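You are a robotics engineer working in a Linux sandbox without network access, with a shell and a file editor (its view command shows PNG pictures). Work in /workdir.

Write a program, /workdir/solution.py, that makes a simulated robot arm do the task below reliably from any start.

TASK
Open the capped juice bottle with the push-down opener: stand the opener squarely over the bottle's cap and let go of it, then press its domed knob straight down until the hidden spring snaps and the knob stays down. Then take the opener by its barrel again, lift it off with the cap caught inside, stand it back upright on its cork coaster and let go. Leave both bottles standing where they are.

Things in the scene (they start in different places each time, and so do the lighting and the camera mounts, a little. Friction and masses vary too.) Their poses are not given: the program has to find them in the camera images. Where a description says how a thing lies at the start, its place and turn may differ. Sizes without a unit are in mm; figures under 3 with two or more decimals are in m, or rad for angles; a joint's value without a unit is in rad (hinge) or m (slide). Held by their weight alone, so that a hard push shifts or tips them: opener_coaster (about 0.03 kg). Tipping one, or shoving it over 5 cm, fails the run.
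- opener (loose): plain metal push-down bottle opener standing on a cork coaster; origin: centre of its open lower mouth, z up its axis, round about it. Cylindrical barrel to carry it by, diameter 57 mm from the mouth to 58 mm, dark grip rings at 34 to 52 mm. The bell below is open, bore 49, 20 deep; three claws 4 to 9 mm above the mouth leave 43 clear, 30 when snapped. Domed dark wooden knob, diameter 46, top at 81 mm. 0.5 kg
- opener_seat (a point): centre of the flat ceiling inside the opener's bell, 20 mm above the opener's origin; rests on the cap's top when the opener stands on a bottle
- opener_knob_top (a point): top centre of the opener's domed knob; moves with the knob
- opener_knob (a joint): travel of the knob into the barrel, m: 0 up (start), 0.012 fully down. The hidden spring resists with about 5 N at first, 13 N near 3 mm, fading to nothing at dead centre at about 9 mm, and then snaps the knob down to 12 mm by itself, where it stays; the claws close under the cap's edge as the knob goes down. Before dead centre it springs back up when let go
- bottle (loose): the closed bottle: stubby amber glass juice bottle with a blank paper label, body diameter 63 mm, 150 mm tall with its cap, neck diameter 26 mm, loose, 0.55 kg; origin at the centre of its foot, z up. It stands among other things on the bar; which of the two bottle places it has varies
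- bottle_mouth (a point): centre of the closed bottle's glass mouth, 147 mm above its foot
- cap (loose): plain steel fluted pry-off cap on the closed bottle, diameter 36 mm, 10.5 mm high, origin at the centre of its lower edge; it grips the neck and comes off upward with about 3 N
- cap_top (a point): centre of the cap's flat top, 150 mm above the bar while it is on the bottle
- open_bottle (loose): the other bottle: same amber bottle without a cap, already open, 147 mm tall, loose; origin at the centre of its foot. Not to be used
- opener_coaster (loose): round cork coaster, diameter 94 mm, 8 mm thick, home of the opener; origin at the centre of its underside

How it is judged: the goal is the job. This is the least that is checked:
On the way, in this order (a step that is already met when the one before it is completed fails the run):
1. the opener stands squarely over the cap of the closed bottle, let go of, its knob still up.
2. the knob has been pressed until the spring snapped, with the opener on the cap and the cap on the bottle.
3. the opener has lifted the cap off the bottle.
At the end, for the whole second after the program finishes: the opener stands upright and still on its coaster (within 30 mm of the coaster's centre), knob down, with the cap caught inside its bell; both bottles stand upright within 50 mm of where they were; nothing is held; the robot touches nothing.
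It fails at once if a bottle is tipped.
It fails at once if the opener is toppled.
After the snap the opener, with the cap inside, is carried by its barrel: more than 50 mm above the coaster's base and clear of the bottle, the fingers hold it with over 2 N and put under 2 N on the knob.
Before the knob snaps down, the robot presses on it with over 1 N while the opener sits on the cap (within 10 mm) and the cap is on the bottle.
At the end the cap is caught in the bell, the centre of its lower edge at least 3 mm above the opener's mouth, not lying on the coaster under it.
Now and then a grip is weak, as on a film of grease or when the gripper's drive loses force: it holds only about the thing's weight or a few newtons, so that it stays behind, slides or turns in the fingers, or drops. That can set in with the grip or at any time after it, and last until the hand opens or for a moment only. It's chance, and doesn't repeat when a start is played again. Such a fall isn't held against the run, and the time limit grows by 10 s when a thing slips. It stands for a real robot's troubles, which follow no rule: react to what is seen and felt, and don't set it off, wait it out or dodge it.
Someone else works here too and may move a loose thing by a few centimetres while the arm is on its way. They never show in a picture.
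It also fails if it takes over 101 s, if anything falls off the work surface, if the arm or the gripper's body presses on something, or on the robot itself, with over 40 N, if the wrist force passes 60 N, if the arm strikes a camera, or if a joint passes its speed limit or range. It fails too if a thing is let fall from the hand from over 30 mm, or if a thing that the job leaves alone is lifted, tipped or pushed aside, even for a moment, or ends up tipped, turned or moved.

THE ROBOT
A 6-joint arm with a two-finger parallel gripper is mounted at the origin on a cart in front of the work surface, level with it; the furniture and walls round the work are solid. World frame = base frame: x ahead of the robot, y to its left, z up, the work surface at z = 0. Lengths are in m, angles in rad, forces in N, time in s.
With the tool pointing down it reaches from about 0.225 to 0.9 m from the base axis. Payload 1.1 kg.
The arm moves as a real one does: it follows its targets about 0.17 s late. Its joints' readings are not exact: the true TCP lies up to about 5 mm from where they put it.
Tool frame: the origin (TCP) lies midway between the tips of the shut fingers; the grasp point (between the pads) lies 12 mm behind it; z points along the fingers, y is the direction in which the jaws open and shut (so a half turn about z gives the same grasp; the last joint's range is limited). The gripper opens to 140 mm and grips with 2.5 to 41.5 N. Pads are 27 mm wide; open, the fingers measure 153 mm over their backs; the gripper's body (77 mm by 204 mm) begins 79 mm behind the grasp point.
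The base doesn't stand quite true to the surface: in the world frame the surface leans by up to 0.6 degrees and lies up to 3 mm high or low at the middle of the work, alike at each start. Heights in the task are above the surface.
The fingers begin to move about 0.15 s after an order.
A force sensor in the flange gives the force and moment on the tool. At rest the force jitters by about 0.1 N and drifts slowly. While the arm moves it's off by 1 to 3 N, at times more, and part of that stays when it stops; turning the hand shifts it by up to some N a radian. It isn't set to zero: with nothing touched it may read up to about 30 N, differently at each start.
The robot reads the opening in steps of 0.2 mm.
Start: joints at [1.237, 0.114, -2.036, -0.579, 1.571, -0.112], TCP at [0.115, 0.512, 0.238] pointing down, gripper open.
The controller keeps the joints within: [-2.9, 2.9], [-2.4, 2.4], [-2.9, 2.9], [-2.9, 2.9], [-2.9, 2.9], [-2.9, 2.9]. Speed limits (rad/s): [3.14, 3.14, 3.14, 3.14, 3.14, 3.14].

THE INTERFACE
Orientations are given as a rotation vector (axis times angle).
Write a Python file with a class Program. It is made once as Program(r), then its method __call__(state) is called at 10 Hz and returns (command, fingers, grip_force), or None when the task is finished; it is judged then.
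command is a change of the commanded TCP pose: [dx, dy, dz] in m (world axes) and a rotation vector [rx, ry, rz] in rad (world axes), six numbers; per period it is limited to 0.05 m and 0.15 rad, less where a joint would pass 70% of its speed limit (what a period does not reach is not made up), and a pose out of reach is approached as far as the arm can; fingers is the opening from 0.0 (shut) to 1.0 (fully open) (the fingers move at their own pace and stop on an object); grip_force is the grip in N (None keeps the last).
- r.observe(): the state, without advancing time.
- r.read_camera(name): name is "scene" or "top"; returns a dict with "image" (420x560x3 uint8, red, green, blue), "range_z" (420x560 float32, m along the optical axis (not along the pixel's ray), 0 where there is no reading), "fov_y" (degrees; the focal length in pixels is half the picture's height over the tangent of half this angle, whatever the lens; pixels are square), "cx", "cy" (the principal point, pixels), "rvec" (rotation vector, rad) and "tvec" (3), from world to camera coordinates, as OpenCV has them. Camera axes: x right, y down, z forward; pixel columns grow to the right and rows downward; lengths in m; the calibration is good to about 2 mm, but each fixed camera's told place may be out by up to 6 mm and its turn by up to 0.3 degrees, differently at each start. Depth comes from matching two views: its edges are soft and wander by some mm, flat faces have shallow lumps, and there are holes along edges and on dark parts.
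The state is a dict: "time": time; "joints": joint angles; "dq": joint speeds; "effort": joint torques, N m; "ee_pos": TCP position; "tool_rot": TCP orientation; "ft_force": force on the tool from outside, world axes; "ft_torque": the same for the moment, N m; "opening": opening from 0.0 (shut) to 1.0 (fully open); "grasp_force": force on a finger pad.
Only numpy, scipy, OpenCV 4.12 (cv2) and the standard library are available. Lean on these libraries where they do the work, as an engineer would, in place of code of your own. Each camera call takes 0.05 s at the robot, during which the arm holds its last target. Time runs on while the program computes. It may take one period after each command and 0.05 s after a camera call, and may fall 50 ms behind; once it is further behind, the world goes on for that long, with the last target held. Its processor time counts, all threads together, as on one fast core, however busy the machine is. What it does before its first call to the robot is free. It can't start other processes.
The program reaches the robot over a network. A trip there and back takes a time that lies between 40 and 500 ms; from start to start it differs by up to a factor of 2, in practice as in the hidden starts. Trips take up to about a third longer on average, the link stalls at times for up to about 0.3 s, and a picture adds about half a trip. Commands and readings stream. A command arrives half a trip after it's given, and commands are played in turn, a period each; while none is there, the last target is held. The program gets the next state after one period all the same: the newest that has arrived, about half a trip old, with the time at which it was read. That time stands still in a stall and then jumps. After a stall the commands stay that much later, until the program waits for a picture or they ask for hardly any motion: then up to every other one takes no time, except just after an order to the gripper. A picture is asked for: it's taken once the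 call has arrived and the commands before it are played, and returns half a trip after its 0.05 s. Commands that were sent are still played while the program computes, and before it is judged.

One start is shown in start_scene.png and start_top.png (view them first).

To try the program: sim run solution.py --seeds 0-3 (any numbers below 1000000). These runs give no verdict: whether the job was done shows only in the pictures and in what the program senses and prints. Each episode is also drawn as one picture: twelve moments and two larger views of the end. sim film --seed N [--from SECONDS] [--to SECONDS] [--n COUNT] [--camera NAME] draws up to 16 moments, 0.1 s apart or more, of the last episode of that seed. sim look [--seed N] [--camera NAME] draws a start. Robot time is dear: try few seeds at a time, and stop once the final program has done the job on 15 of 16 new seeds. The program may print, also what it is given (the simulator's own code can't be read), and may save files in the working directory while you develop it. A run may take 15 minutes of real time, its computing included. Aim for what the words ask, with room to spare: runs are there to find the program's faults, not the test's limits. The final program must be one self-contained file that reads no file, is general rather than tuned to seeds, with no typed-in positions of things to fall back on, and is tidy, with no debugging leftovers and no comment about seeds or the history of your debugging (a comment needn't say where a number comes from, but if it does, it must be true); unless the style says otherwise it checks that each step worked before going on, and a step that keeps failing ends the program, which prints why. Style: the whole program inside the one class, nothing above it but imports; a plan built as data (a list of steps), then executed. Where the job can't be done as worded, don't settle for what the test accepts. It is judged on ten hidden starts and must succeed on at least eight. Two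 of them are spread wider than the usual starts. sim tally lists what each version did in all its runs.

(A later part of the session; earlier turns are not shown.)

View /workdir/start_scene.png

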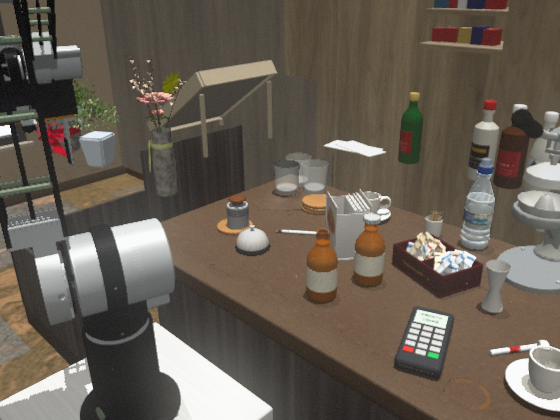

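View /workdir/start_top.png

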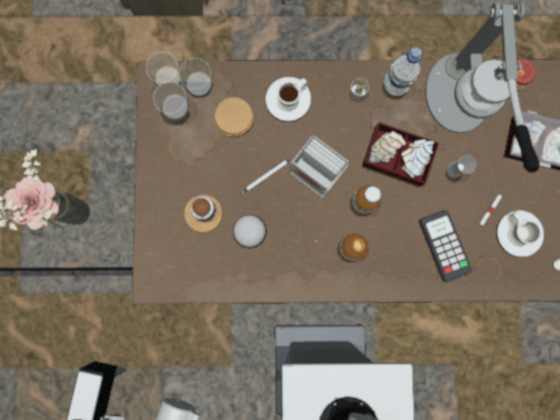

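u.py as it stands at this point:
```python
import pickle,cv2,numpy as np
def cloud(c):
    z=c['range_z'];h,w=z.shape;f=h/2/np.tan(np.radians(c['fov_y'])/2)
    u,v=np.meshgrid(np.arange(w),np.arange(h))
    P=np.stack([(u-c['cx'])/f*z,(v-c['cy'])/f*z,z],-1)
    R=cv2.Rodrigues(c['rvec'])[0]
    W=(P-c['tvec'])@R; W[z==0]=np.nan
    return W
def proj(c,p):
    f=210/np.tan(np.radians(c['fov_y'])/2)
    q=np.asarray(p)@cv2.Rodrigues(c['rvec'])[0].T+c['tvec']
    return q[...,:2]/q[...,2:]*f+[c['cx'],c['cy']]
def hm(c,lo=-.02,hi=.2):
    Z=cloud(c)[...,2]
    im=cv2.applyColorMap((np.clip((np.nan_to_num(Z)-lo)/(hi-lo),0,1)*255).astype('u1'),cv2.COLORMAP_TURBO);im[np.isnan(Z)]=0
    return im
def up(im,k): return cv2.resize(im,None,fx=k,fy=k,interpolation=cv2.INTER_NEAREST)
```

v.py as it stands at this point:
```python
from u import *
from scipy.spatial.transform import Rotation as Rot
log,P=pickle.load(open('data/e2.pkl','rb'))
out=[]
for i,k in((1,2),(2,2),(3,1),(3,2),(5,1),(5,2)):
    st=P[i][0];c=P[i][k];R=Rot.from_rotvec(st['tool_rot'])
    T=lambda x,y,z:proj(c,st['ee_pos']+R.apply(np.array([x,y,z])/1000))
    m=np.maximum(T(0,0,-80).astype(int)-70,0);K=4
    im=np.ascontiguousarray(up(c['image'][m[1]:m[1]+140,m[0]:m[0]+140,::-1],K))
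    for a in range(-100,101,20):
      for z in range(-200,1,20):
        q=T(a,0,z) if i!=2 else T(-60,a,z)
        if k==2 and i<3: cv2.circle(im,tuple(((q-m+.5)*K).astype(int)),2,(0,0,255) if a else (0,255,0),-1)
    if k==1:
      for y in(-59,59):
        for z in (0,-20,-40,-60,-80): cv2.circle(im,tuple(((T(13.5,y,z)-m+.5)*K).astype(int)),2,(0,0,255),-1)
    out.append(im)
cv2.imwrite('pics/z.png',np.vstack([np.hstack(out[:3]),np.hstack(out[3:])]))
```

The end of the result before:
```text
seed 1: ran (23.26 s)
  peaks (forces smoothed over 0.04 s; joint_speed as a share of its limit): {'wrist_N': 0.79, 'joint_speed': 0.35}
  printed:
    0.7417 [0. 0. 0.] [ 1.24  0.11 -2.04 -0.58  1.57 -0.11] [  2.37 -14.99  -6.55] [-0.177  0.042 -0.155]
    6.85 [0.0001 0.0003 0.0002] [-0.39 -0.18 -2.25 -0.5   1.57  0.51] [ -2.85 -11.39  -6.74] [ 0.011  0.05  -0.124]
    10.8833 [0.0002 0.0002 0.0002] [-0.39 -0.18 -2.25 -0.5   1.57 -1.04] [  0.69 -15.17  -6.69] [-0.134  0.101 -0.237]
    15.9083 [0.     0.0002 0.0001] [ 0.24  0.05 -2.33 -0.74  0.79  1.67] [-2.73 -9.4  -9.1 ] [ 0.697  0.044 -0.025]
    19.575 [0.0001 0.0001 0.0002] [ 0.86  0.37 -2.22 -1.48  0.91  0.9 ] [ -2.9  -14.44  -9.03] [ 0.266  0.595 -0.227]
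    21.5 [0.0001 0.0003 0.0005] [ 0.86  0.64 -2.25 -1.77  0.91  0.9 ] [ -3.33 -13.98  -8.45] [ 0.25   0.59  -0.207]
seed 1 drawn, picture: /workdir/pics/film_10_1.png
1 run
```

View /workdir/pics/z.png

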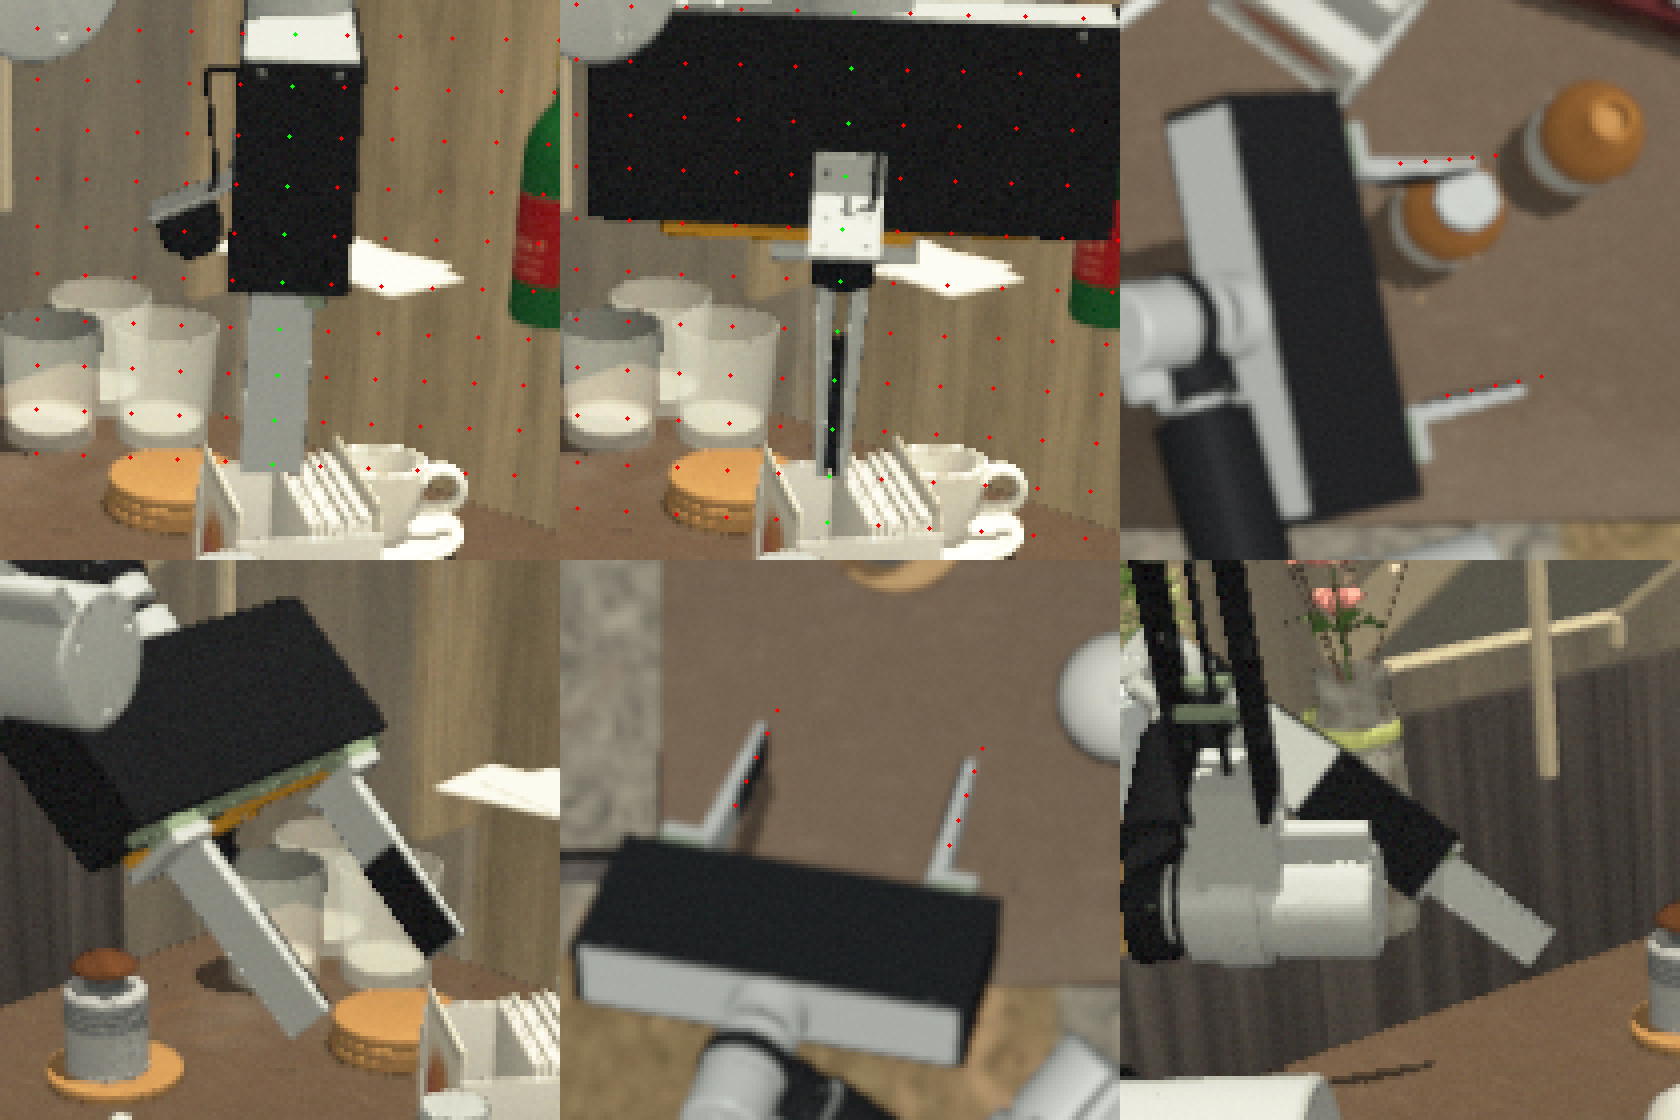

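```bash
cd /workdir; cat > v.py <<'E'
from u import *
kn=[(184,171),(156,225),(178,213),(169,225),(172,212),(223,152),(142,216),(182,245)]
cap=[(350,206),(362,238),(398,234),(297,208),(347,225),(366,182),(304,218),(298,237)]
cof=[(283,79),(286,86),(296,92),(290,86),(283,97),(290,85),(278,80),(287,91)]
stack=[(228,103),(233,110),(241,114),(236,108),(228,120),(235,106),(223,104),(233,115)]
ob=[(372,193),(308,226),(305,232),(386,230),(300,238),(301,218),(361,202),(362,211)]
out=[];o2=[]
for i in range(8):
    c=pickle.load(open(f'data/g{i}.pkl','rb'))['top0'];W=cloud(c);im=c['image'].astype(float)
    tab=np.median(im[(abs(W[...,2])<.008)&(W[...,0]>.3)],0)
    s=f'{tab} '
    for n,L in(('knob',kn),('cap',cap),('cof',cof),('cork',stack),('amber',ob)):
        u,v=L[i];p=np.median(im[v-2:v+3,u-2:u+3].reshape(-1,3),0)/tab
        s+=f'| {n} {np.log(p[0]/p[1]):.2f} {np.log(p[2]/p[1]):.2f} L{p[1]:.2f} z{np.nanmedian(W[v-2:v+3,u-2:u+3,2]):.3f}'
    print(s)
    m=(abs(W[...,2])<.015)&(W[...,0]>.3);Q=W[m];A=np.c_[Q[:,0]-.5,Q[:,1]-.2,np.ones(len(Q))];x=np.linalg.lstsq(A,Q[:,2])[0];print('   plane',x.round(4))
    u,v=kn[i];out.append(up(c['image'][v-20:v+25,u-20:u+25,::-1],8))
    u,v=cap[i];o2.append(up(c['image'][v-20:v+25,u-20:u+25,::-1],8))
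cv2.imwrite('pics/z.png',np.vstack([np.hstack(out[:4]),np.hstack(out[4:]),np.hstack(o2[:4]),np.hstack(o2[4:])]))
E
python3 v.py
```

View /workdir/pics/z.png

```text
[117. 100.  82.] | knob 0.22 -0.19 L0.78 z0.086| cap -0.18 0.17 L2.06 z0.145| cof 0.41 -0.42 L0.37 z0.045| cork 0.03 -0.16 L1.54 z0.026| amber 0.25 -0.46 L0.75 z0.102
   plane [0.0061 0.0024 0.0008]
[123. 106.  88.] | knob 0.24 -0.18 L0.76 z0.094| cap -0.16 0.17 L2.02 z0.153| cof 0.44 -0.40 L0.34 z0.051| cork 0.03 -0.14 L1.50 z0.033| amber 0.28 -0.54 L0.90 z0.104
   plane [0.0058 0.0017 0.0075]
[121. 105.  89.] | knob 0.20 -0.19 L0.82 z0.090| cap -0.16 0.16 L2.02 z0.145| cof 0.38 -0.36 L0.37 z0.039| cork 0.04 -0.16 L1.48 z0.022| amber 0.22 -0.43 L0.95 z0.096
   plane [ 0.008  -0.0012 -0.0014]
[118. 101.  87.] | knob 0.21 -0.19 L0.86 z0.088| cap -0.15 0.17 L2.19 z0.151| cof 0.38 -0.42 L0.37 z0.044| cork 0.03 -0.16 L1.50 z0.024| amber 0.23 -0.48 L0.87 z0.105
   plane [ 0.0069 -0.0044  0.0006]
[122. 105.  88.] | knob 0.24 -0.19 L0.90 z0.091| cap -0.15 0.19 L2.10 z0.156| cof 0.50 -0.46 L0.32 z0.046| cork 0.03 -0.16 L1.53 z0.030| amber 0.26 -0.47 L0.90 z0.108
   plane [0.003  0.0003 0.0042]
[118. 102.  88.] | knob 0.20 -0.19 L0.92 z0.091| cap -0.16 0.16 L2.12 z0.150| cof 0.19 -0.05 L0.55 z0.046| cork 0.04 -0.16 L1.50 z0.025| amber 0.24 -0.36 L0.86 z0.100
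   plane [ 0.0089 -0.0019  0.0017]
[120. 103.  87.] | knob 0.25 -0.20 L0.83 z0.093| cap -0.17 0.16 L2.14 z0.152| cof 0.45 -0.44 L0.34 z0.046| cork 0.03 -0.16 L1.52 z0.027| amber 0.29 -0.48 L0.78 z0.100
   plane [0.0088 0.     0.0041]
[128. 108.  89.] | knob 0.22 -0.19 L0.81 z0.086| cap -0.21 0.22 L2.14 z0.143| cof 0.47 -0.39 L0.33 z0.036| cork 0.02 -0.14 L1.52 z0.015| amber 0.24 -0.42 L0.79 z0.102
   plane [ 0.0086 -0.0012 -0.005 ]
```

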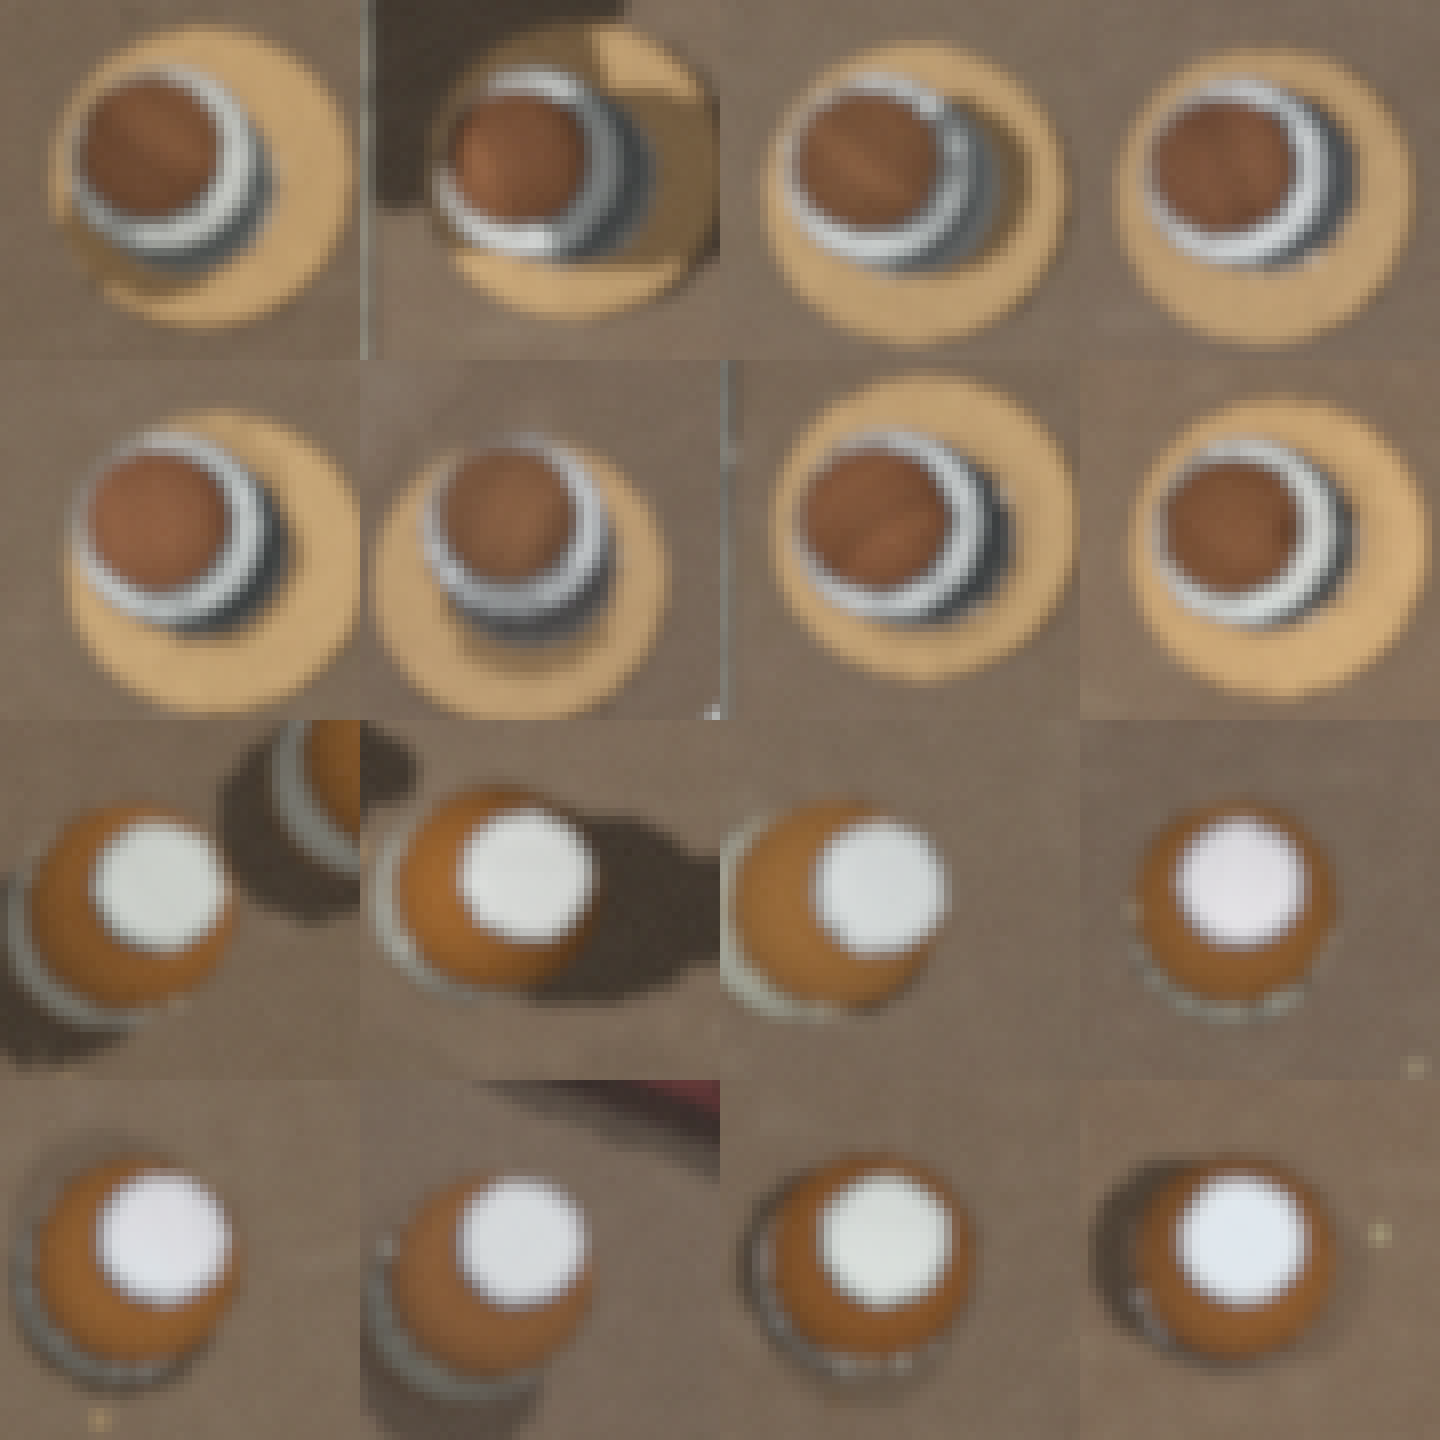

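```bash
cd /workdir; cat > solution.py <<'E'
import cv2
import numpy as np
from scipy.ndimage import gaussian_filter1d, map_coordinates
from scipy.optimize import least_squares
from scipy.spatial.transform import Rotation


class Program:
    """Opens the capped bottle with the push-down opener.

    The opener is held with the hand leaning at 45 degrees, so that the top camera sees
    the knob all the time. Knob, cap and fingers are lined up within one picture, which
    cancels the errors of the camera's mount and of the joints. Heights are found by touch.
    """

    # The things (m); heights on the opener are above its mouth.
    BARREL_RADIUS = 0.0285
    KNOB_RADIUS, KNOB_RIM, KNOB_TOP, KNOB_TRAVEL = 0.023, 0.072, 0.081, 0.012
    SEAT = 0.020
    CAP_RADIUS, CAP_TOP = 0.018, 0.150
    BOTTLE_RADIUS, SHOULDER = 0.0315, 0.095
    COASTER_RADIUS, COASTER_TOP = 0.047, 0.008
    ON_BOTTLE = CAP_TOP - SEAT

    # The robot (m).
    SHOULDER_HEIGHT, UPPER_ARM, FOREARM = 0.2455, 0.4367, 0.3802
    SIDE_OFFSET, WRIST_LINK, TOOL_LENGTH = 0.0587, 0.1538, 0.233
    STROKE, PAD_HALF_WIDTH = 0.140, 0.0135

    # The grasp. The grip point lies GRIP_DEPTH behind the finger tips.
    LEAN = np.pi / 4
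    GRIP_DEPTH, GRIP_HEIGHT, GRIP_FORCE = 0.022, 0.042, 35.0
    WIDE = 0.105
    HOVER = 0.085
    CARRY = CAP_TOP + 0.025

    PERIOD = 0.1
    TOUCH = 3.0
    TRIES = 4

    class Failed(Exception):
        """A step did not have the effect it should have had."""

    class View:
        """A picture from above, in a frame in which the bar is the plane z = 0."""

        def __init__(self, shot, first=None):
            depth = shot["range_z"]
            rows, cols = np.indices(depth.shape, dtype=np.float32)
            self.focal = depth.shape[0] / 2 / np.tan(np.radians(shot["fov_y"]) / 2)
            self.centre = np.array([shot["cx"], shot["cy"]])
            rays = np.dstack([(cols - shot["cx"]) / self.focal,
                              (rows - shot["cy"]) / self.focal, np.ones_like(rows)])
            local = rays * np.where(depth > 0, depth, np.nan)[..., None]
            if first is None:
                self.level(shot, local)
            else:
                self.turn, self.eye, self.bar_colour = first.turn, first.eye, first.bar_colour
            self.cloud = local @ self.turn.T + self.eye
            self.colour = (shot["image"] + np.float32(1)) / self.bar_colour
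            red = np.log(self.colour[..., 0] / self.colour[..., 1])
            blue = np.log(self.colour[..., 2] / self.colour[..., 1])
            self.wood = (red > 0.11) & (red < 0.36) & (blue > -0.31) & (blue < -0.07)
            self.amber = (red > 0.13) & (blue < -0.27)
            self.steel = (red < -0.08) & (blue > 0.08)
            self.cork = (abs(red - 0.03) < 0.07) & (blue > -0.26) & (blue < -0.075)

        def level(self, shot, local):
            """Fits the bar's plane and tips the camera's told pose to agree with it."""
            turn = cv2.Rodrigues(np.asarray(shot["rvec"], float))[0].T
            eye = -turn @ shot["tvec"]
            points = local[::3, ::3].reshape(-1, 3) @ turn.T + eye
            flat = (abs(points[:, 2]) < 0.02) & (np.hypot(*points[:, :2].T) > 0.3)
            points = points[flat]
            middle = points.mean(0)
            terms = np.c_[points[:, :2] - middle[:2], np.ones(len(points))]
            plane = least_squares(lambda p: terms @ p - points[:, 2], np.zeros(3),
                                  loss="cauchy", f_scale=0.004).x
            tip = Rotation.from_rotvec([-plane[1], plane[0], 0]).as_matrix()
            self.turn = tip @ turn
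            self.eye = tip @ (eye - [*middle[:2], plane[2]]) + [*middle[:2], 0]
            colours = shot["image"][::3, ::3].reshape(-1, 3)[flat]
            self.bar_colour = np.median(colours, 0).astype(np.float32)

        def pixel(self, points):
            local = (points - self.eye) @ self.turn
            return local[..., :2] / local[..., 2:] * self.focal + self.centre

        def place(self, pixels, z):
            """Where the rays through the pixels meet the height z."""
            rays = np.insert((pixels - self.centre) / self.focal, 2, 1, axis=-1) @ self.turn.T
            return self.eye[:2] + rays[..., :2] * (z - self.eye[2]) / rays[..., 2:]

        def sample(self, image, points):
            pixels = self.pixel(points)
            return map_coordinates(image, [pixels[..., 1], pixels[..., 0]], order=1, mode="nearest")

        def ring(self, xy, z, radii, count=48):
            """Points on circles round xy, by direction and radius."""
            angles = np.linspace(0, 2 * np.pi, count, endpoint=False)
            ways = np.c_[np.cos(angles), np.sin(angles), np.zeros(count)]
            return np.r_[xy, z] + ways[:, None] * np.asarray(radii)[:, None]

        def share(self, mask, xy, z, inner, outer):
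            """The share of a ring that a colour fills."""
            return self.sample(mask.astype(np.float32),
                               self.ring(xy, z, np.linspace(inner, outer, 6))).mean()

        def height(self, xy, z, radius):
            heights = self.sample(self.cloud[..., 2], self.ring(xy, z, np.linspace(0, radius, 5)))
            heights = heights[np.isfinite(heights)]
            return np.median(heights) if len(heights) else np.nan

        def discs(self, mask, radius, z, least):
            """Pixels at the centres of discs of one colour and size, the clearest first."""
            size = radius * self.focal / (self.eye[2] - z)
            reach = int(1.5 * size) + 1
            distance = np.hypot(*np.mgrid[-reach:reach + 1, -reach:reach + 1]) / size
            inside, outside = distance < 0.9, (distance > 1.1) & (distance < 1.45)
            kernel = inside / inside.sum() - outside / outside.sum()
            score = cv2.filter2D(mask.astype(np.float32), -1, kernel)
            found = []
            while score.max() > least and len(found) < 25:
                peak = cv2.minMaxLoc(score)[3]
                found.append(np.array(peak, float))
                cv2.circle(score, peak, int(size), 0, -1)
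            return found

        def outline(self, image, xy, radius, z):
            """Centre of the circle at which the image falls outward; None if there is none."""
            radii = radius + np.linspace(-0.006, 0.006, 49)
            for _ in range(2):
                points = self.ring(xy, z, radii)
                fall = -gaussian_filter1d(self.sample(image, points), 4, order=1, mode="nearest")
                best = fall.argmax(1)
                sharp = fall.max(1) > 0.3 * np.percentile(fall.max(1), 75)
                edge = points[np.arange(len(best)), best, :2][sharp]
                fit = least_squares(
                    lambda p: 1000 * np.r_[np.linalg.norm(edge - p[:2], axis=1) - p[2], p[2] - radius],
                    np.r_[xy, radius], loss="cauchy", f_scale=0.7)
                xy = fit.x[:2]
            return xy if np.sum(abs(fit.fun) < 1.5) > 0.45 * len(best) else None

    def __init__(self, r):
        self.robot = r
        self.state = r.observe()
        self.tcp = np.array(self.state["ee_pos"], float)
        self.rotation = Rotation.from_rotvec(self.state["tool_rot"])
        side = self.rotation.apply([1, 0, 0])
        self.heading, self.lean = np.arctan2(side[1], side[0]), 0.0
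        self.point = self.tcp - self.rotation.apply([0, 0, self.GRIP_DEPTH])
        self.gap = self.STROKE
        self.first_view = self.view = None
        self.obstacles = None
        self.shift = np.zeros(2)          # robot's xy minus camera's xy, near the hand
        self.opener = None                # centre of its mouth, as the camera has it
        self.cap = self.coaster = self.other_bottle = None
        self.held = self.snapped = False

        # name, action, the step to go back to if it fails
        self.plan = [
            ("survey", self.survey, "survey"),
            ("take the opener", self.take_opener, "take the opener"),
            ("stand it on the cap", self.stand_on_cap, "take the opener"),
            ("press the knob", self.press_knob, "press the knob"),
            ("lift it off", self.take_opener, "lift it off"),
            ("stand it on the coaster", self.stand_on_coaster, "lift it off"),
            ("check the result", self.check_result, "check the result"),
        ]
        self.commands = self.execute()

    def __call__(self, state):
        self.state = state
        return next(self.commands, None)

    def execute(self):
        names = [name for name, _, _ in self.plan]
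        failures = dict.fromkeys(names, 0)
        index = 0
        while index < len(self.plan):
            name, action, fallback = self.plan[index]
            try:
                yield from action()
                self.say(f"done: {name}")
                index += 1
            except self.Failed as why:
                failures[name] += 1
                self.say(f"failed: {name}: {why}")
                return

    def say(self, text):
        print(f"{self.state['time']:5.1f} s  {text}")

    def require(self, condition, why):
        if not condition:
            raise self.Failed(why)

    # ---------------------------------------------------------------- steps

    def survey(self):
        yield from self.wait(1)
        self.first_view = None
        self.look()
        self.first_view = self.view
        self.cap = self.find_cap()
        self.require(self.cap is not None, "no capped bottle in sight")
        self.opener = self.find_opener(self.COASTER_TOP)
        self.require(self.opener is not None, "no opener in sight")
        self.coaster = self.opener[:2]
        self.obstacles = self.find_obstacles()

    def take_opener(self):
        on_bottle = self.opener[2] > self.ON_BOTTLE / 2
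        heading = self.heading if on_bottle else self.choose_heading(self.opener)
        self.gap = self.WIDE
        yield from self.move(self.grip_point(self.opener, self.HOVER), heading, self.LEAN)
        for _ in range(3):
            yield from self.sight_opener(by_fingers=not on_bottle)
            yield from self.move(self.grip_point(self.opener, self.HOVER), speed=0.1)
            yield from self.move(self.grip_point(self.opener), speed=0.12)
            yield from self.sight_opener(by_fingers=not on_bottle)
            break
        yield from self.move(self.grip_point(self.opener), speed=0.05)
        yield from self.grip()
        empty = yield from self.rest_force()
        yield from self.move(self.point + [0, 0, 0.012], speed=0.03)
        loaded = yield from self.rest_force()
        self.say(f"weight {empty - loaded}")
        self.require(empty[2] - loaded[2] > 3.0, "the opener stayed behind")

    def stand_on_cap(self):
        yield from self.move(np.r_[self.point[:2], self.CARRY + self.GRIP_HEIGHT])
        heading = np.arctan2(self.cap[1], self.cap[0]) - np.radians(80)
        short = 0.075 * np.array([np.cos(heading), np.sin(heading), 0])
        for _ in range(3):
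            yield from self.move(self.grip_point(np.r_[self.cap, self.CARRY]) - short, heading)
            yield from self.sight_held()
            cap = self.find_cap()
            if cap is not None:
                self.cap = cap
                break
            short = short * 1.5
        self.require(cap is not None, "the cap is out of sight")
        for _ in range(3):
            yield from self.move(self.grip_point(np.r_[self.cap, self.CAP_TOP + 0.012]), speed=0.12) \
                if np.linalg.norm(self.opener[:2] - self.cap) < 0.01 else \
                self.move(self.grip_point(np.r_[self.cap, self.CARRY - 0.008]), speed=0.12)
            yield from self.sight_held()
            self.say(f"off {(self.opener[:2] - self.cap) * 1000}")
            if np.linalg.norm(self.opener[:2] - self.cap) < 0.0008:
                break
        yield from self.set_down(np.r_[self.cap, self.ON_BOTTLE], 0.028)
        yield from self.let_go()
        yield from self.sight_opener(by_fingers=False)
        self.say(f"stands off {(self.opener[:2] - self.cap) * 1000}")
        self.require(np.linalg.norm(self.opener[:2] - self.cap) < 0.006, "the opener is not squarely on the cap")

    def press_knob(self):
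        top = np.r_[self.opener[:2] + self.shift, self.ON_BOTTLE + self.KNOB_TOP + self.GRIP_DEPTH]
        self.gap = 0.0
        yield from self.move(top + [0, 0, 0.025], lean=0.0)
        yield from self.move(top + [0, 0, 0.012], speed=0.05)
        free = yield from self.rest_force()
        touch = yield from self.feel_down(top[2] - 0.012, free)
        self.require(touch is not None, "the fingers did not meet the knob")
        self.say(f"knob at {(touch - top[2]) * 1000:.1f}")
        yield from self.move(np.r_[top[:2], touch - 0.0105], speed=0.008)
        yield from self.rest_force()
        yield from self.move(np.r_[top[:2], touch - 0.004], speed=0.02)
        after = yield from self.rest_force()
        yield from self.move(top + [0, 0, 0.025], speed=0.1)
        self.require(after[2] - free[2] < self.TOUCH, "the knob sprang back")
        self.snapped = True

    def stand_on_coaster(self):
        yield from self.move(np.r_[self.point[:2], self.CARRY + self.GRIP_HEIGHT], speed=0.08)
        yield from self.sight_held()
        coaster = self.find_coaster()
        self.require(coaster is not None, "the coaster is out of sight")
        self.coaster = coaster
        home = np.r_[coaster, self.COASTER_TOP]
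        yield from self.move(self.grip_point(np.r_[coaster, self.CARRY]), self.choose_heading(home))
        yield from self.move(self.grip_point(home, 0.03))
        yield from self.sight_held()
        self.say(f"coaster {self.find_coaster()} {coaster}")
        yield from self.set_down(home, 0.012)
        yield from self.let_go()

    def check_result(self):
        yield from self.sight_opener(by_fingers=False)
        self.say(f"end off {(self.opener[:2] - self.coaster) * 1000}")
        self.require(self.find_cap() is None, "the cap is still on the bottle")

    # ---------------------------------------------------------------- handling

    def grip_point(self, mouth, above=0.0):
        """Where the grip point is when the held opener's mouth is at a place the camera saw."""
        return mouth + np.r_[self.shift, self.GRIP_HEIGHT + above]

    def grip(self):
        """Closes slowly over the last millimetres, so that the opener is not knocked."""
        barrel = 2 * self.BARREL_RADIUS
        for self.gap in np.r_[barrel + 0.03, barrel + np.arange(0.014, -0.004, -0.003)]:
            yield self.command()
        self.gap = barrel - 0.02
        yield from self.wait(6)
        self.require(abs(self.state["opening"] * self.STROKE - barrel) < 0.004, "the fingers missed the barrel")
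        self.held = True

    def set_down(self, mouth, start):
        """Lowers the opener from a start height until its weight is taken."""
        goal = self.grip_point(mouth)
        yield from self.move(goal + [0, 0, start], speed=0.06)
        free = yield from self.rest_force()
        touch = yield from self.feel_down(goal[2] - 0.012, free)
        self.require(touch is not None, "the opener met nothing")
        self.say(f"touch at {(touch - goal[2]) * 1000:.1f}")
        yield from self.move(np.r_[goal[:2], touch], speed=0.03)
        self.opener = mouth

    def let_go(self):
        self.held = False
        self.gap = self.WIDE
        yield from self.wait(6)
        yield from self.move(self.point + [0, 0, self.HOVER], speed=0.15)

    # ---------------------------------------------------------------- motion

    def orientation(self, heading, lean):
        return Rotation.from_euler("ZYX", [heading, -lean, np.pi])

    def command(self):
        """The change that takes the commanded pose to the present point, heading and lean."""
        rotation = self.orientation(self.heading, self.lean)
        tcp = self.point + rotation.apply([0, 0, self.GRIP_DEPTH])
        change = np.r_[tcp - self.tcp, (rotation * self.rotation.inv()).as_rotvec()]
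        self.tcp, self.rotation = tcp, rotation
        return change, self.gap / self.STROKE, self.GRIP_FORCE

    def measured_point(self):
        rotation = Rotation.from_rotvec(self.state["tool_rot"])
        return self.state["ee_pos"] - rotation.apply([0, 0, self.GRIP_DEPTH])

    def wait(self, periods):
        for _ in range(periods):
            yield self.command()

    def move(self, point, heading=None, lean=None, speed=0.3):
        """A straight, smooth move; speed is the peak speed."""
        start = np.r_[self.point, self.heading, self.lean]
        goal = np.r_[point, self.heading if heading is None else heading,
                     self.lean if lean is None else lean]
        way = goal - start
        seconds = np.pi / 2 * max(np.linalg.norm(way[:3]) / speed, np.linalg.norm(way[3:]) / 1.0)
        count = int(np.ceil(seconds / self.PERIOD))
        for phase in np.linspace(0, np.pi, count + 1)[1:]:
            pose = start + way * (1 - np.cos(phase)) / 2
            self.point, self.heading, self.lean = pose[:3], pose[3], pose[4]
            yield self.command()

    def settle(self):
        """Waits until the arm is seen to have arrived."""
        for _ in range(15):
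            yield self.command()
            if np.linalg.norm(self.state["ee_pos"] - self.tcp) < 0.001 and max(abs(self.state["dq"])) < 0.015:
                return
        self.say(f"unsettled {self.state['ee_pos'] - self.tcp}")

    def rest_force(self):
        yield from self.settle()
        forces = []
        for _ in range(3):
            yield self.command()
            forces.append(self.state["ft_force"])
        return np.median(forces, 0)

    def feel_down(self, lowest, free, speed=0.010):
        """Creeps down; gives the grip point's height at the touch, or None without one."""
        while self.state["ft_force"][2] - free[2] < self.TOUCH:
            height = self.measured_point()[2]
            if height < lowest:
                return None
            self.point = np.r_[self.point[:2], max(self.point[2] - speed * self.PERIOD, height - 0.004)]
            yield self.command()
        return self.measured_point()[2]

    def choose_heading(self, mouth):
        """The heading for a grasp there that keeps the hand and wrist clear of the other things."""
        point = self.grip_point(mouth)
        near = np.linalg.norm(self.obstacles[:, :2] - mouth[:2], axis=1)
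        obstacles = self.obstacles[near < 0.4] + np.r_[self.shift, 0]
        turns = np.radians(np.arange(-100, 31, 10))
        headings = np.arctan2(point[1], point[0]) + turns
        scores = [min(self.clearance(point, heading, obstacles), 0.04) - 0.006 * abs(turn + np.radians(65))
                  for heading, turn in zip(headings, turns)]
        self.say(f"headings {np.round(np.array(scores) * 1000)}")
        return headings[np.argmax(scores)]

    def clearance(self, point, heading, obstacles):
        """Least distance of hand and wrist from the obstacles; negative if the arm cannot get there."""
        rotation = self.orientation(heading, self.LEAN)
        tcp = point + rotation.apply([0, 0, self.GRIP_DEPTH])
        axis = rotation.apply([0, 0, 1])
        wrist = tcp - self.TOOL_LENGTH * axis
        base = np.arctan2(wrist[1], wrist[0]) - np.arcsin(self.SIDE_OFFSET / np.hypot(*wrist[:2]))
        out, side = np.array([np.cos(base), np.sin(base), 0]), np.array([-np.sin(base), np.cos(base), 0])
        link = np.cross(axis, side)
        link /= np.linalg.norm(link)
        motor = wrist - self.WRIST_LINK * link
        reach, rise = motor @ out, motor[2] - self.SHOULDER_HEIGHT
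        elbow = np.arccos(np.clip((reach ** 2 + rise ** 2 - self.UPPER_ARM ** 2 - self.FOREARM ** 2)
                                  / (2 * self.UPPER_ARM * self.FOREARM), -1, 1))
        forearm = np.arctan2(reach, rise) + np.arctan2(self.UPPER_ARM * np.sin(elbow),
                                                       self.FOREARM + self.UPPER_ARM * np.cos(elbow))
        pitch = np.arctan2(link @ out, link[2]) - forearm
        if not 0.4 < elbow < 2.7 or abs(pitch) > 2.7:
            return -1.0
        finger = self.WIDE / 2 + 0.004
        hand = np.array([(x, y, z, 0.006) for x in (-0.01, 0.01) for y in (-finger, finger)
                         for z in np.arange(-0.004, -0.09, -0.015)]
                        + [(0, y, z, 0.03) for y in np.linspace(-0.08, 0.08, 7) for z in (-0.11, -0.135, -0.16)]
                        + [(-0.04, 0, -0.105, 0.02)])
        centres = np.vstack([tcp + rotation.apply(hand[:, :3]), np.linspace(wrist, motor, 4), motor - 0.06 * side])
        radii = np.r_[hand[:, 3], np.full(5, 0.045)]
        apart = centres[:, None] - obstacles
        apart[..., 2] = np.maximum(apart[..., 2], 0)
        return np.min(np.linalg.norm(apart, axis=2) - radii[:, None], initial=1.0)

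    # ---------------------------------------------------------------- seeing

    def look(self):
        self.view = self.View(self.robot.read_camera("top"), self.first_view)

    def sight_opener(self, by_fingers):
        """Finds the standing opener again, and if asked lines the camera up with the fingers."""
        yield from self.settle()
        self.look()
        opener = self.find_opener(self.opener[2], self.opener[:2])
        self.require(opener is not None, "the opener is not where it stood")
        if by_fingers:
            self.shift = self.find_finger_shift()
        self.say(f"opener {opener.round(4)} moved {((opener - self.opener) * 1000).round(1)} shift {(self.shift * 1000).round(1)}")
        self.opener = opener

    def sight_held(self):
        """Finds the opener in the hand and lines the camera up with it."""
        yield from self.settle()
        self.look()
        expected = self.point - np.r_[self.shift, self.GRIP_HEIGHT]
        opener = self.find_opener(expected[2], expected[:2])
        self.require(opener is not None, "the opener is not in the hand")
        self.opener = opener
        self.shift = self.point[:2] - opener[:2]
        self.say(f"held shift {(self.shift * 1000).round(1)}")

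    def find_opener(self, z, near=None):
        """Centre of the mouth of an upright opener at about the height z, found by its knob."""
        view = self.view
        rim = z + self.KNOB_RIM - self.snapped * self.KNOB_TRAVEL
        for pixel in view.discs(view.wood, self.KNOB_RADIUS, rim, 0.45):
            xy = view.place(pixel, rim)
            if near is not None and np.linalg.norm(xy - near) > 0.12:
                continue
            if abs(view.height(xy, rim, 0.012) - rim - 0.008) > 0.025:
                continue
            if view.share(view.steel, xy, rim, self.KNOB_RADIUS, self.BARREL_RADIUS) < 0.25:
                continue
            xy = view.outline(view.colour[..., 0] - view.colour[..., 2], xy, self.KNOB_RADIUS, rim)
            if xy is not None:
                return np.r_[xy, z]
        return None

    def find_cap(self):
        """Centre of the steel disc that stands at the cap's height amid amber glass."""
        view, z = self.view, self.CAP_TOP - 0.002
        for pixel in view.discs(view.steel, self.CAP_RADIUS, z, 0.5):
            xy = view.place(pixel, z)
            if (view.share(view.amber, xy, z, 0.021, self.BOTTLE_RADIUS) > 0.2
                    and abs(view.height(xy, z, 0.01) - z) < 0.025):
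                xy = view.outline(view.colour[..., 2], xy, self.CAP_RADIUS, z)
                if xy is not None:
                    return xy
        return None

    def find_coaster(self):
        """Centre of the cork disc that lies flat near the coaster's last place."""
        view, z = self.view, self.COASTER_TOP
        for pixel in view.discs(view.cork, self.COASTER_RADIUS, z, 0.3):
            xy = view.place(pixel, z)
            if np.linalg.norm(xy - self.coaster) < 0.08:
                return view.outline(view.colour[..., 0] - view.colour[..., 2], xy, self.COASTER_RADIUS, z)
        return None

    def find_finger_shift(self):
        """Slides a model of the fingers' bright upper edges over the picture."""
        half = self.state["opening"] * self.STROKE / 2 + 0.005
        along = np.arange(-0.002, -0.06, -0.004)
        edges = [(y, z) for y in (-half, half) for z in along]
        beside = [(y + step, z) for y, z in edges for step in (-0.008, 0.008)]
        tips = [(y, z) for y in (-half, half) for z in (-0.002, -0.005, -0.008)]
        beyond = [(y, -z) for y, z in tips]
        shifts = np.mgrid[-0.022:0.0221:0.001, -0.022:0.0221:0.001].reshape(2, -1).T
        bright = np.clip(self.view.colour[..., 2], 1.0, 2.2)

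        def brightness(model):
            points = self.tcp + self.rotation.apply(np.insert(model, 0, self.PAD_HALF_WIDTH, axis=1))
            return self.view.sample(bright, points - np.insert(shifts, 2, 0, axis=1)[:, None]).mean(1)

        score = brightness(edges) - brightness(beside) + 0.5 * (brightness(tips) - brightness(beyond))
        self.require(score.max() > 0.3, "the fingers are out of sight")
        return shifts[score > 0.95 * score.max()].mean(0)

    def find_obstacles(self):
        """Points on whatever stands on or by the bar, without the opener and the arm."""
        points = self.view.cloud[::2, ::2].reshape(-1, 3)
        points = points[points[:, 2] > 0.018]
        arm = np.clip(points[:, :2] @ self.tcp[:2] / (self.tcp[:2] @ self.tcp[:2]), 0, 1)[:, None] * self.tcp[:2]
        return points[(np.linalg.norm(points[:, :2] - arm, axis=1) > 0.2)
                      & (np.linalg.norm(points[:, :2] - self.opener[:2], axis=1) > 0.05)]
E
cat > mk.sh <<'E'
#!/bin/bash
# builds dev.py = solution + logging
cp solution.py dev.py
cat >> dev.py <<'F'

import pickle as _pk, os as _os, time as _tm
_Base=Program
class _R:
    def __init__(s,r,o): s.r=r; s.o=o
    def observe(s): return s.r.observe()
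    def read_camera(s,n):
        c=s.r.read_camera(n); s.o._pics.append((s.o.state,n,c,s.o.point.copy(),s.o.heading,s.o.lean,s.o.snapped)); return c
class Program(_Base):
    def __init__(s,r):
        s._pics=[];s._log=[];s._id=_os.urandom(3).hex();print('LOG',s._id)
        super().__init__(_R(r,s)); s._n=0
    def _save(s): _pk.dump((s._log,s._pics),open('data/L%s.pkl'%s._id,'wb'))
    def __call__(s,st):
        try: c=super().__call__(st)
        except Exception: s._save(); raise
        s._log.append((st,s.tcp.copy(),s.gap))
        with open('data/S%s.txt'%s._id,'a') as f:
            f.write(' '.join('%.4f'%v for v in [st['time'],*s.tcp,*(st['ee_pos']-s.tcp),*st['ft_force'],*st['ft_torque'],s.gap,st['opening']*.14,st['grasp_force'],*st['joints']])+'\n')
        if c is None: s._save()
        return c
F
E
chmod +x mk.sh
cat > t1.py <<'E'
from u import *
import time
from solution import Program
class R:
    def __init__(s,d): s.d=d
    def observe(s): return s.d['st']
    def read_camera(s,n): return s.d[n+'0']
for i in range(8):
    d=pickle.load(open(f'data/g{i}.pkl','rb'));p=Program(R(d));t=time.process_time()
    list(p.survey());t1=time.process_time();h=p.choose_heading(p.opener);t2=time.process_time()
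    print(p.opener.round(4),p.cap.round(4),p.find_coaster(),np.degrees(h).round(),round(t1-t,3),round(t2-t1,3))
E
python3 t1.py
```

```text
  0.0 s  headings [36. 37. 38. 39. 39. 38. 37. 36. 35. 31. 29. 30. 29. 28.]
[0.5897 0.3923 0.008 ] [0.487  0.0044] [0.59292353 0.38829287] -36.0 0.05 0.033
  0.0 s  headings [-7.  6. 22. 35. 39. 38. 37. 36. 35. 34. 33. 32. 31. 30.]
[0.479 0.468 0.008] [ 0.4297 -0.0204] [0.4811889  0.46631746] -16.0 0.036 0.025
  0.0 s  headings [35. 31. 36. 39. 39. 38. 37. 36. 35. 34. 33. 32. 31. 30.]
[0.5146 0.427  0.008 ] [ 0.4591 -0.0879] [0.51243187 0.42518577] -30.0 0.04 0.028
  0.0 s  headings [17. 29. 38. 39. 39. 38. 37. 36. 35. 34. 33. 32. 31. 30.]
[0.4679 0.4395 0.008 ] [0.4995 0.1258] [0.46390717 0.44185653] -27.0 0.039 0.026
  0.0 s  headings [24. 37. 38. 39. 39. 38. 37. 36. 35. 34. 33. 32. 31. 30.]
[0.5288 0.4135 0.008 ] [0.479  0.0076] [0.52368876 0.40843823] -32.0 0.039 0.031
  0.0 s  headings [ 29.  33.  38.  39.  39.  37.  27.  23.  26.  23.  15.  -1. -15. -27.]
[0.6421 0.3038 0.008 ] [ 0.5629 -0.0421] [0.63581028 0.30747341] -45.0 0.04 0.034
  0.0 s  headings [-16.  -5.  12.  25.  39.  38.  37.  36.  35.  34.  33.  32.  31.  30.]
[0.4892 0.4691 0.008 ] [0.4737 0.09  ] [0.49307281 0.46985764] -16.0 0.04 0.028
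  0.0 s  headings [36. 37. 38. 39. 39. 38. 37. 36. 35. 34. 33. 32. 31. 30.]
[0.4302 0.4052 0.008 ] [0.4411 0.1227] [0.42823007 0.40299047] -27.0 0.041 0.026
```

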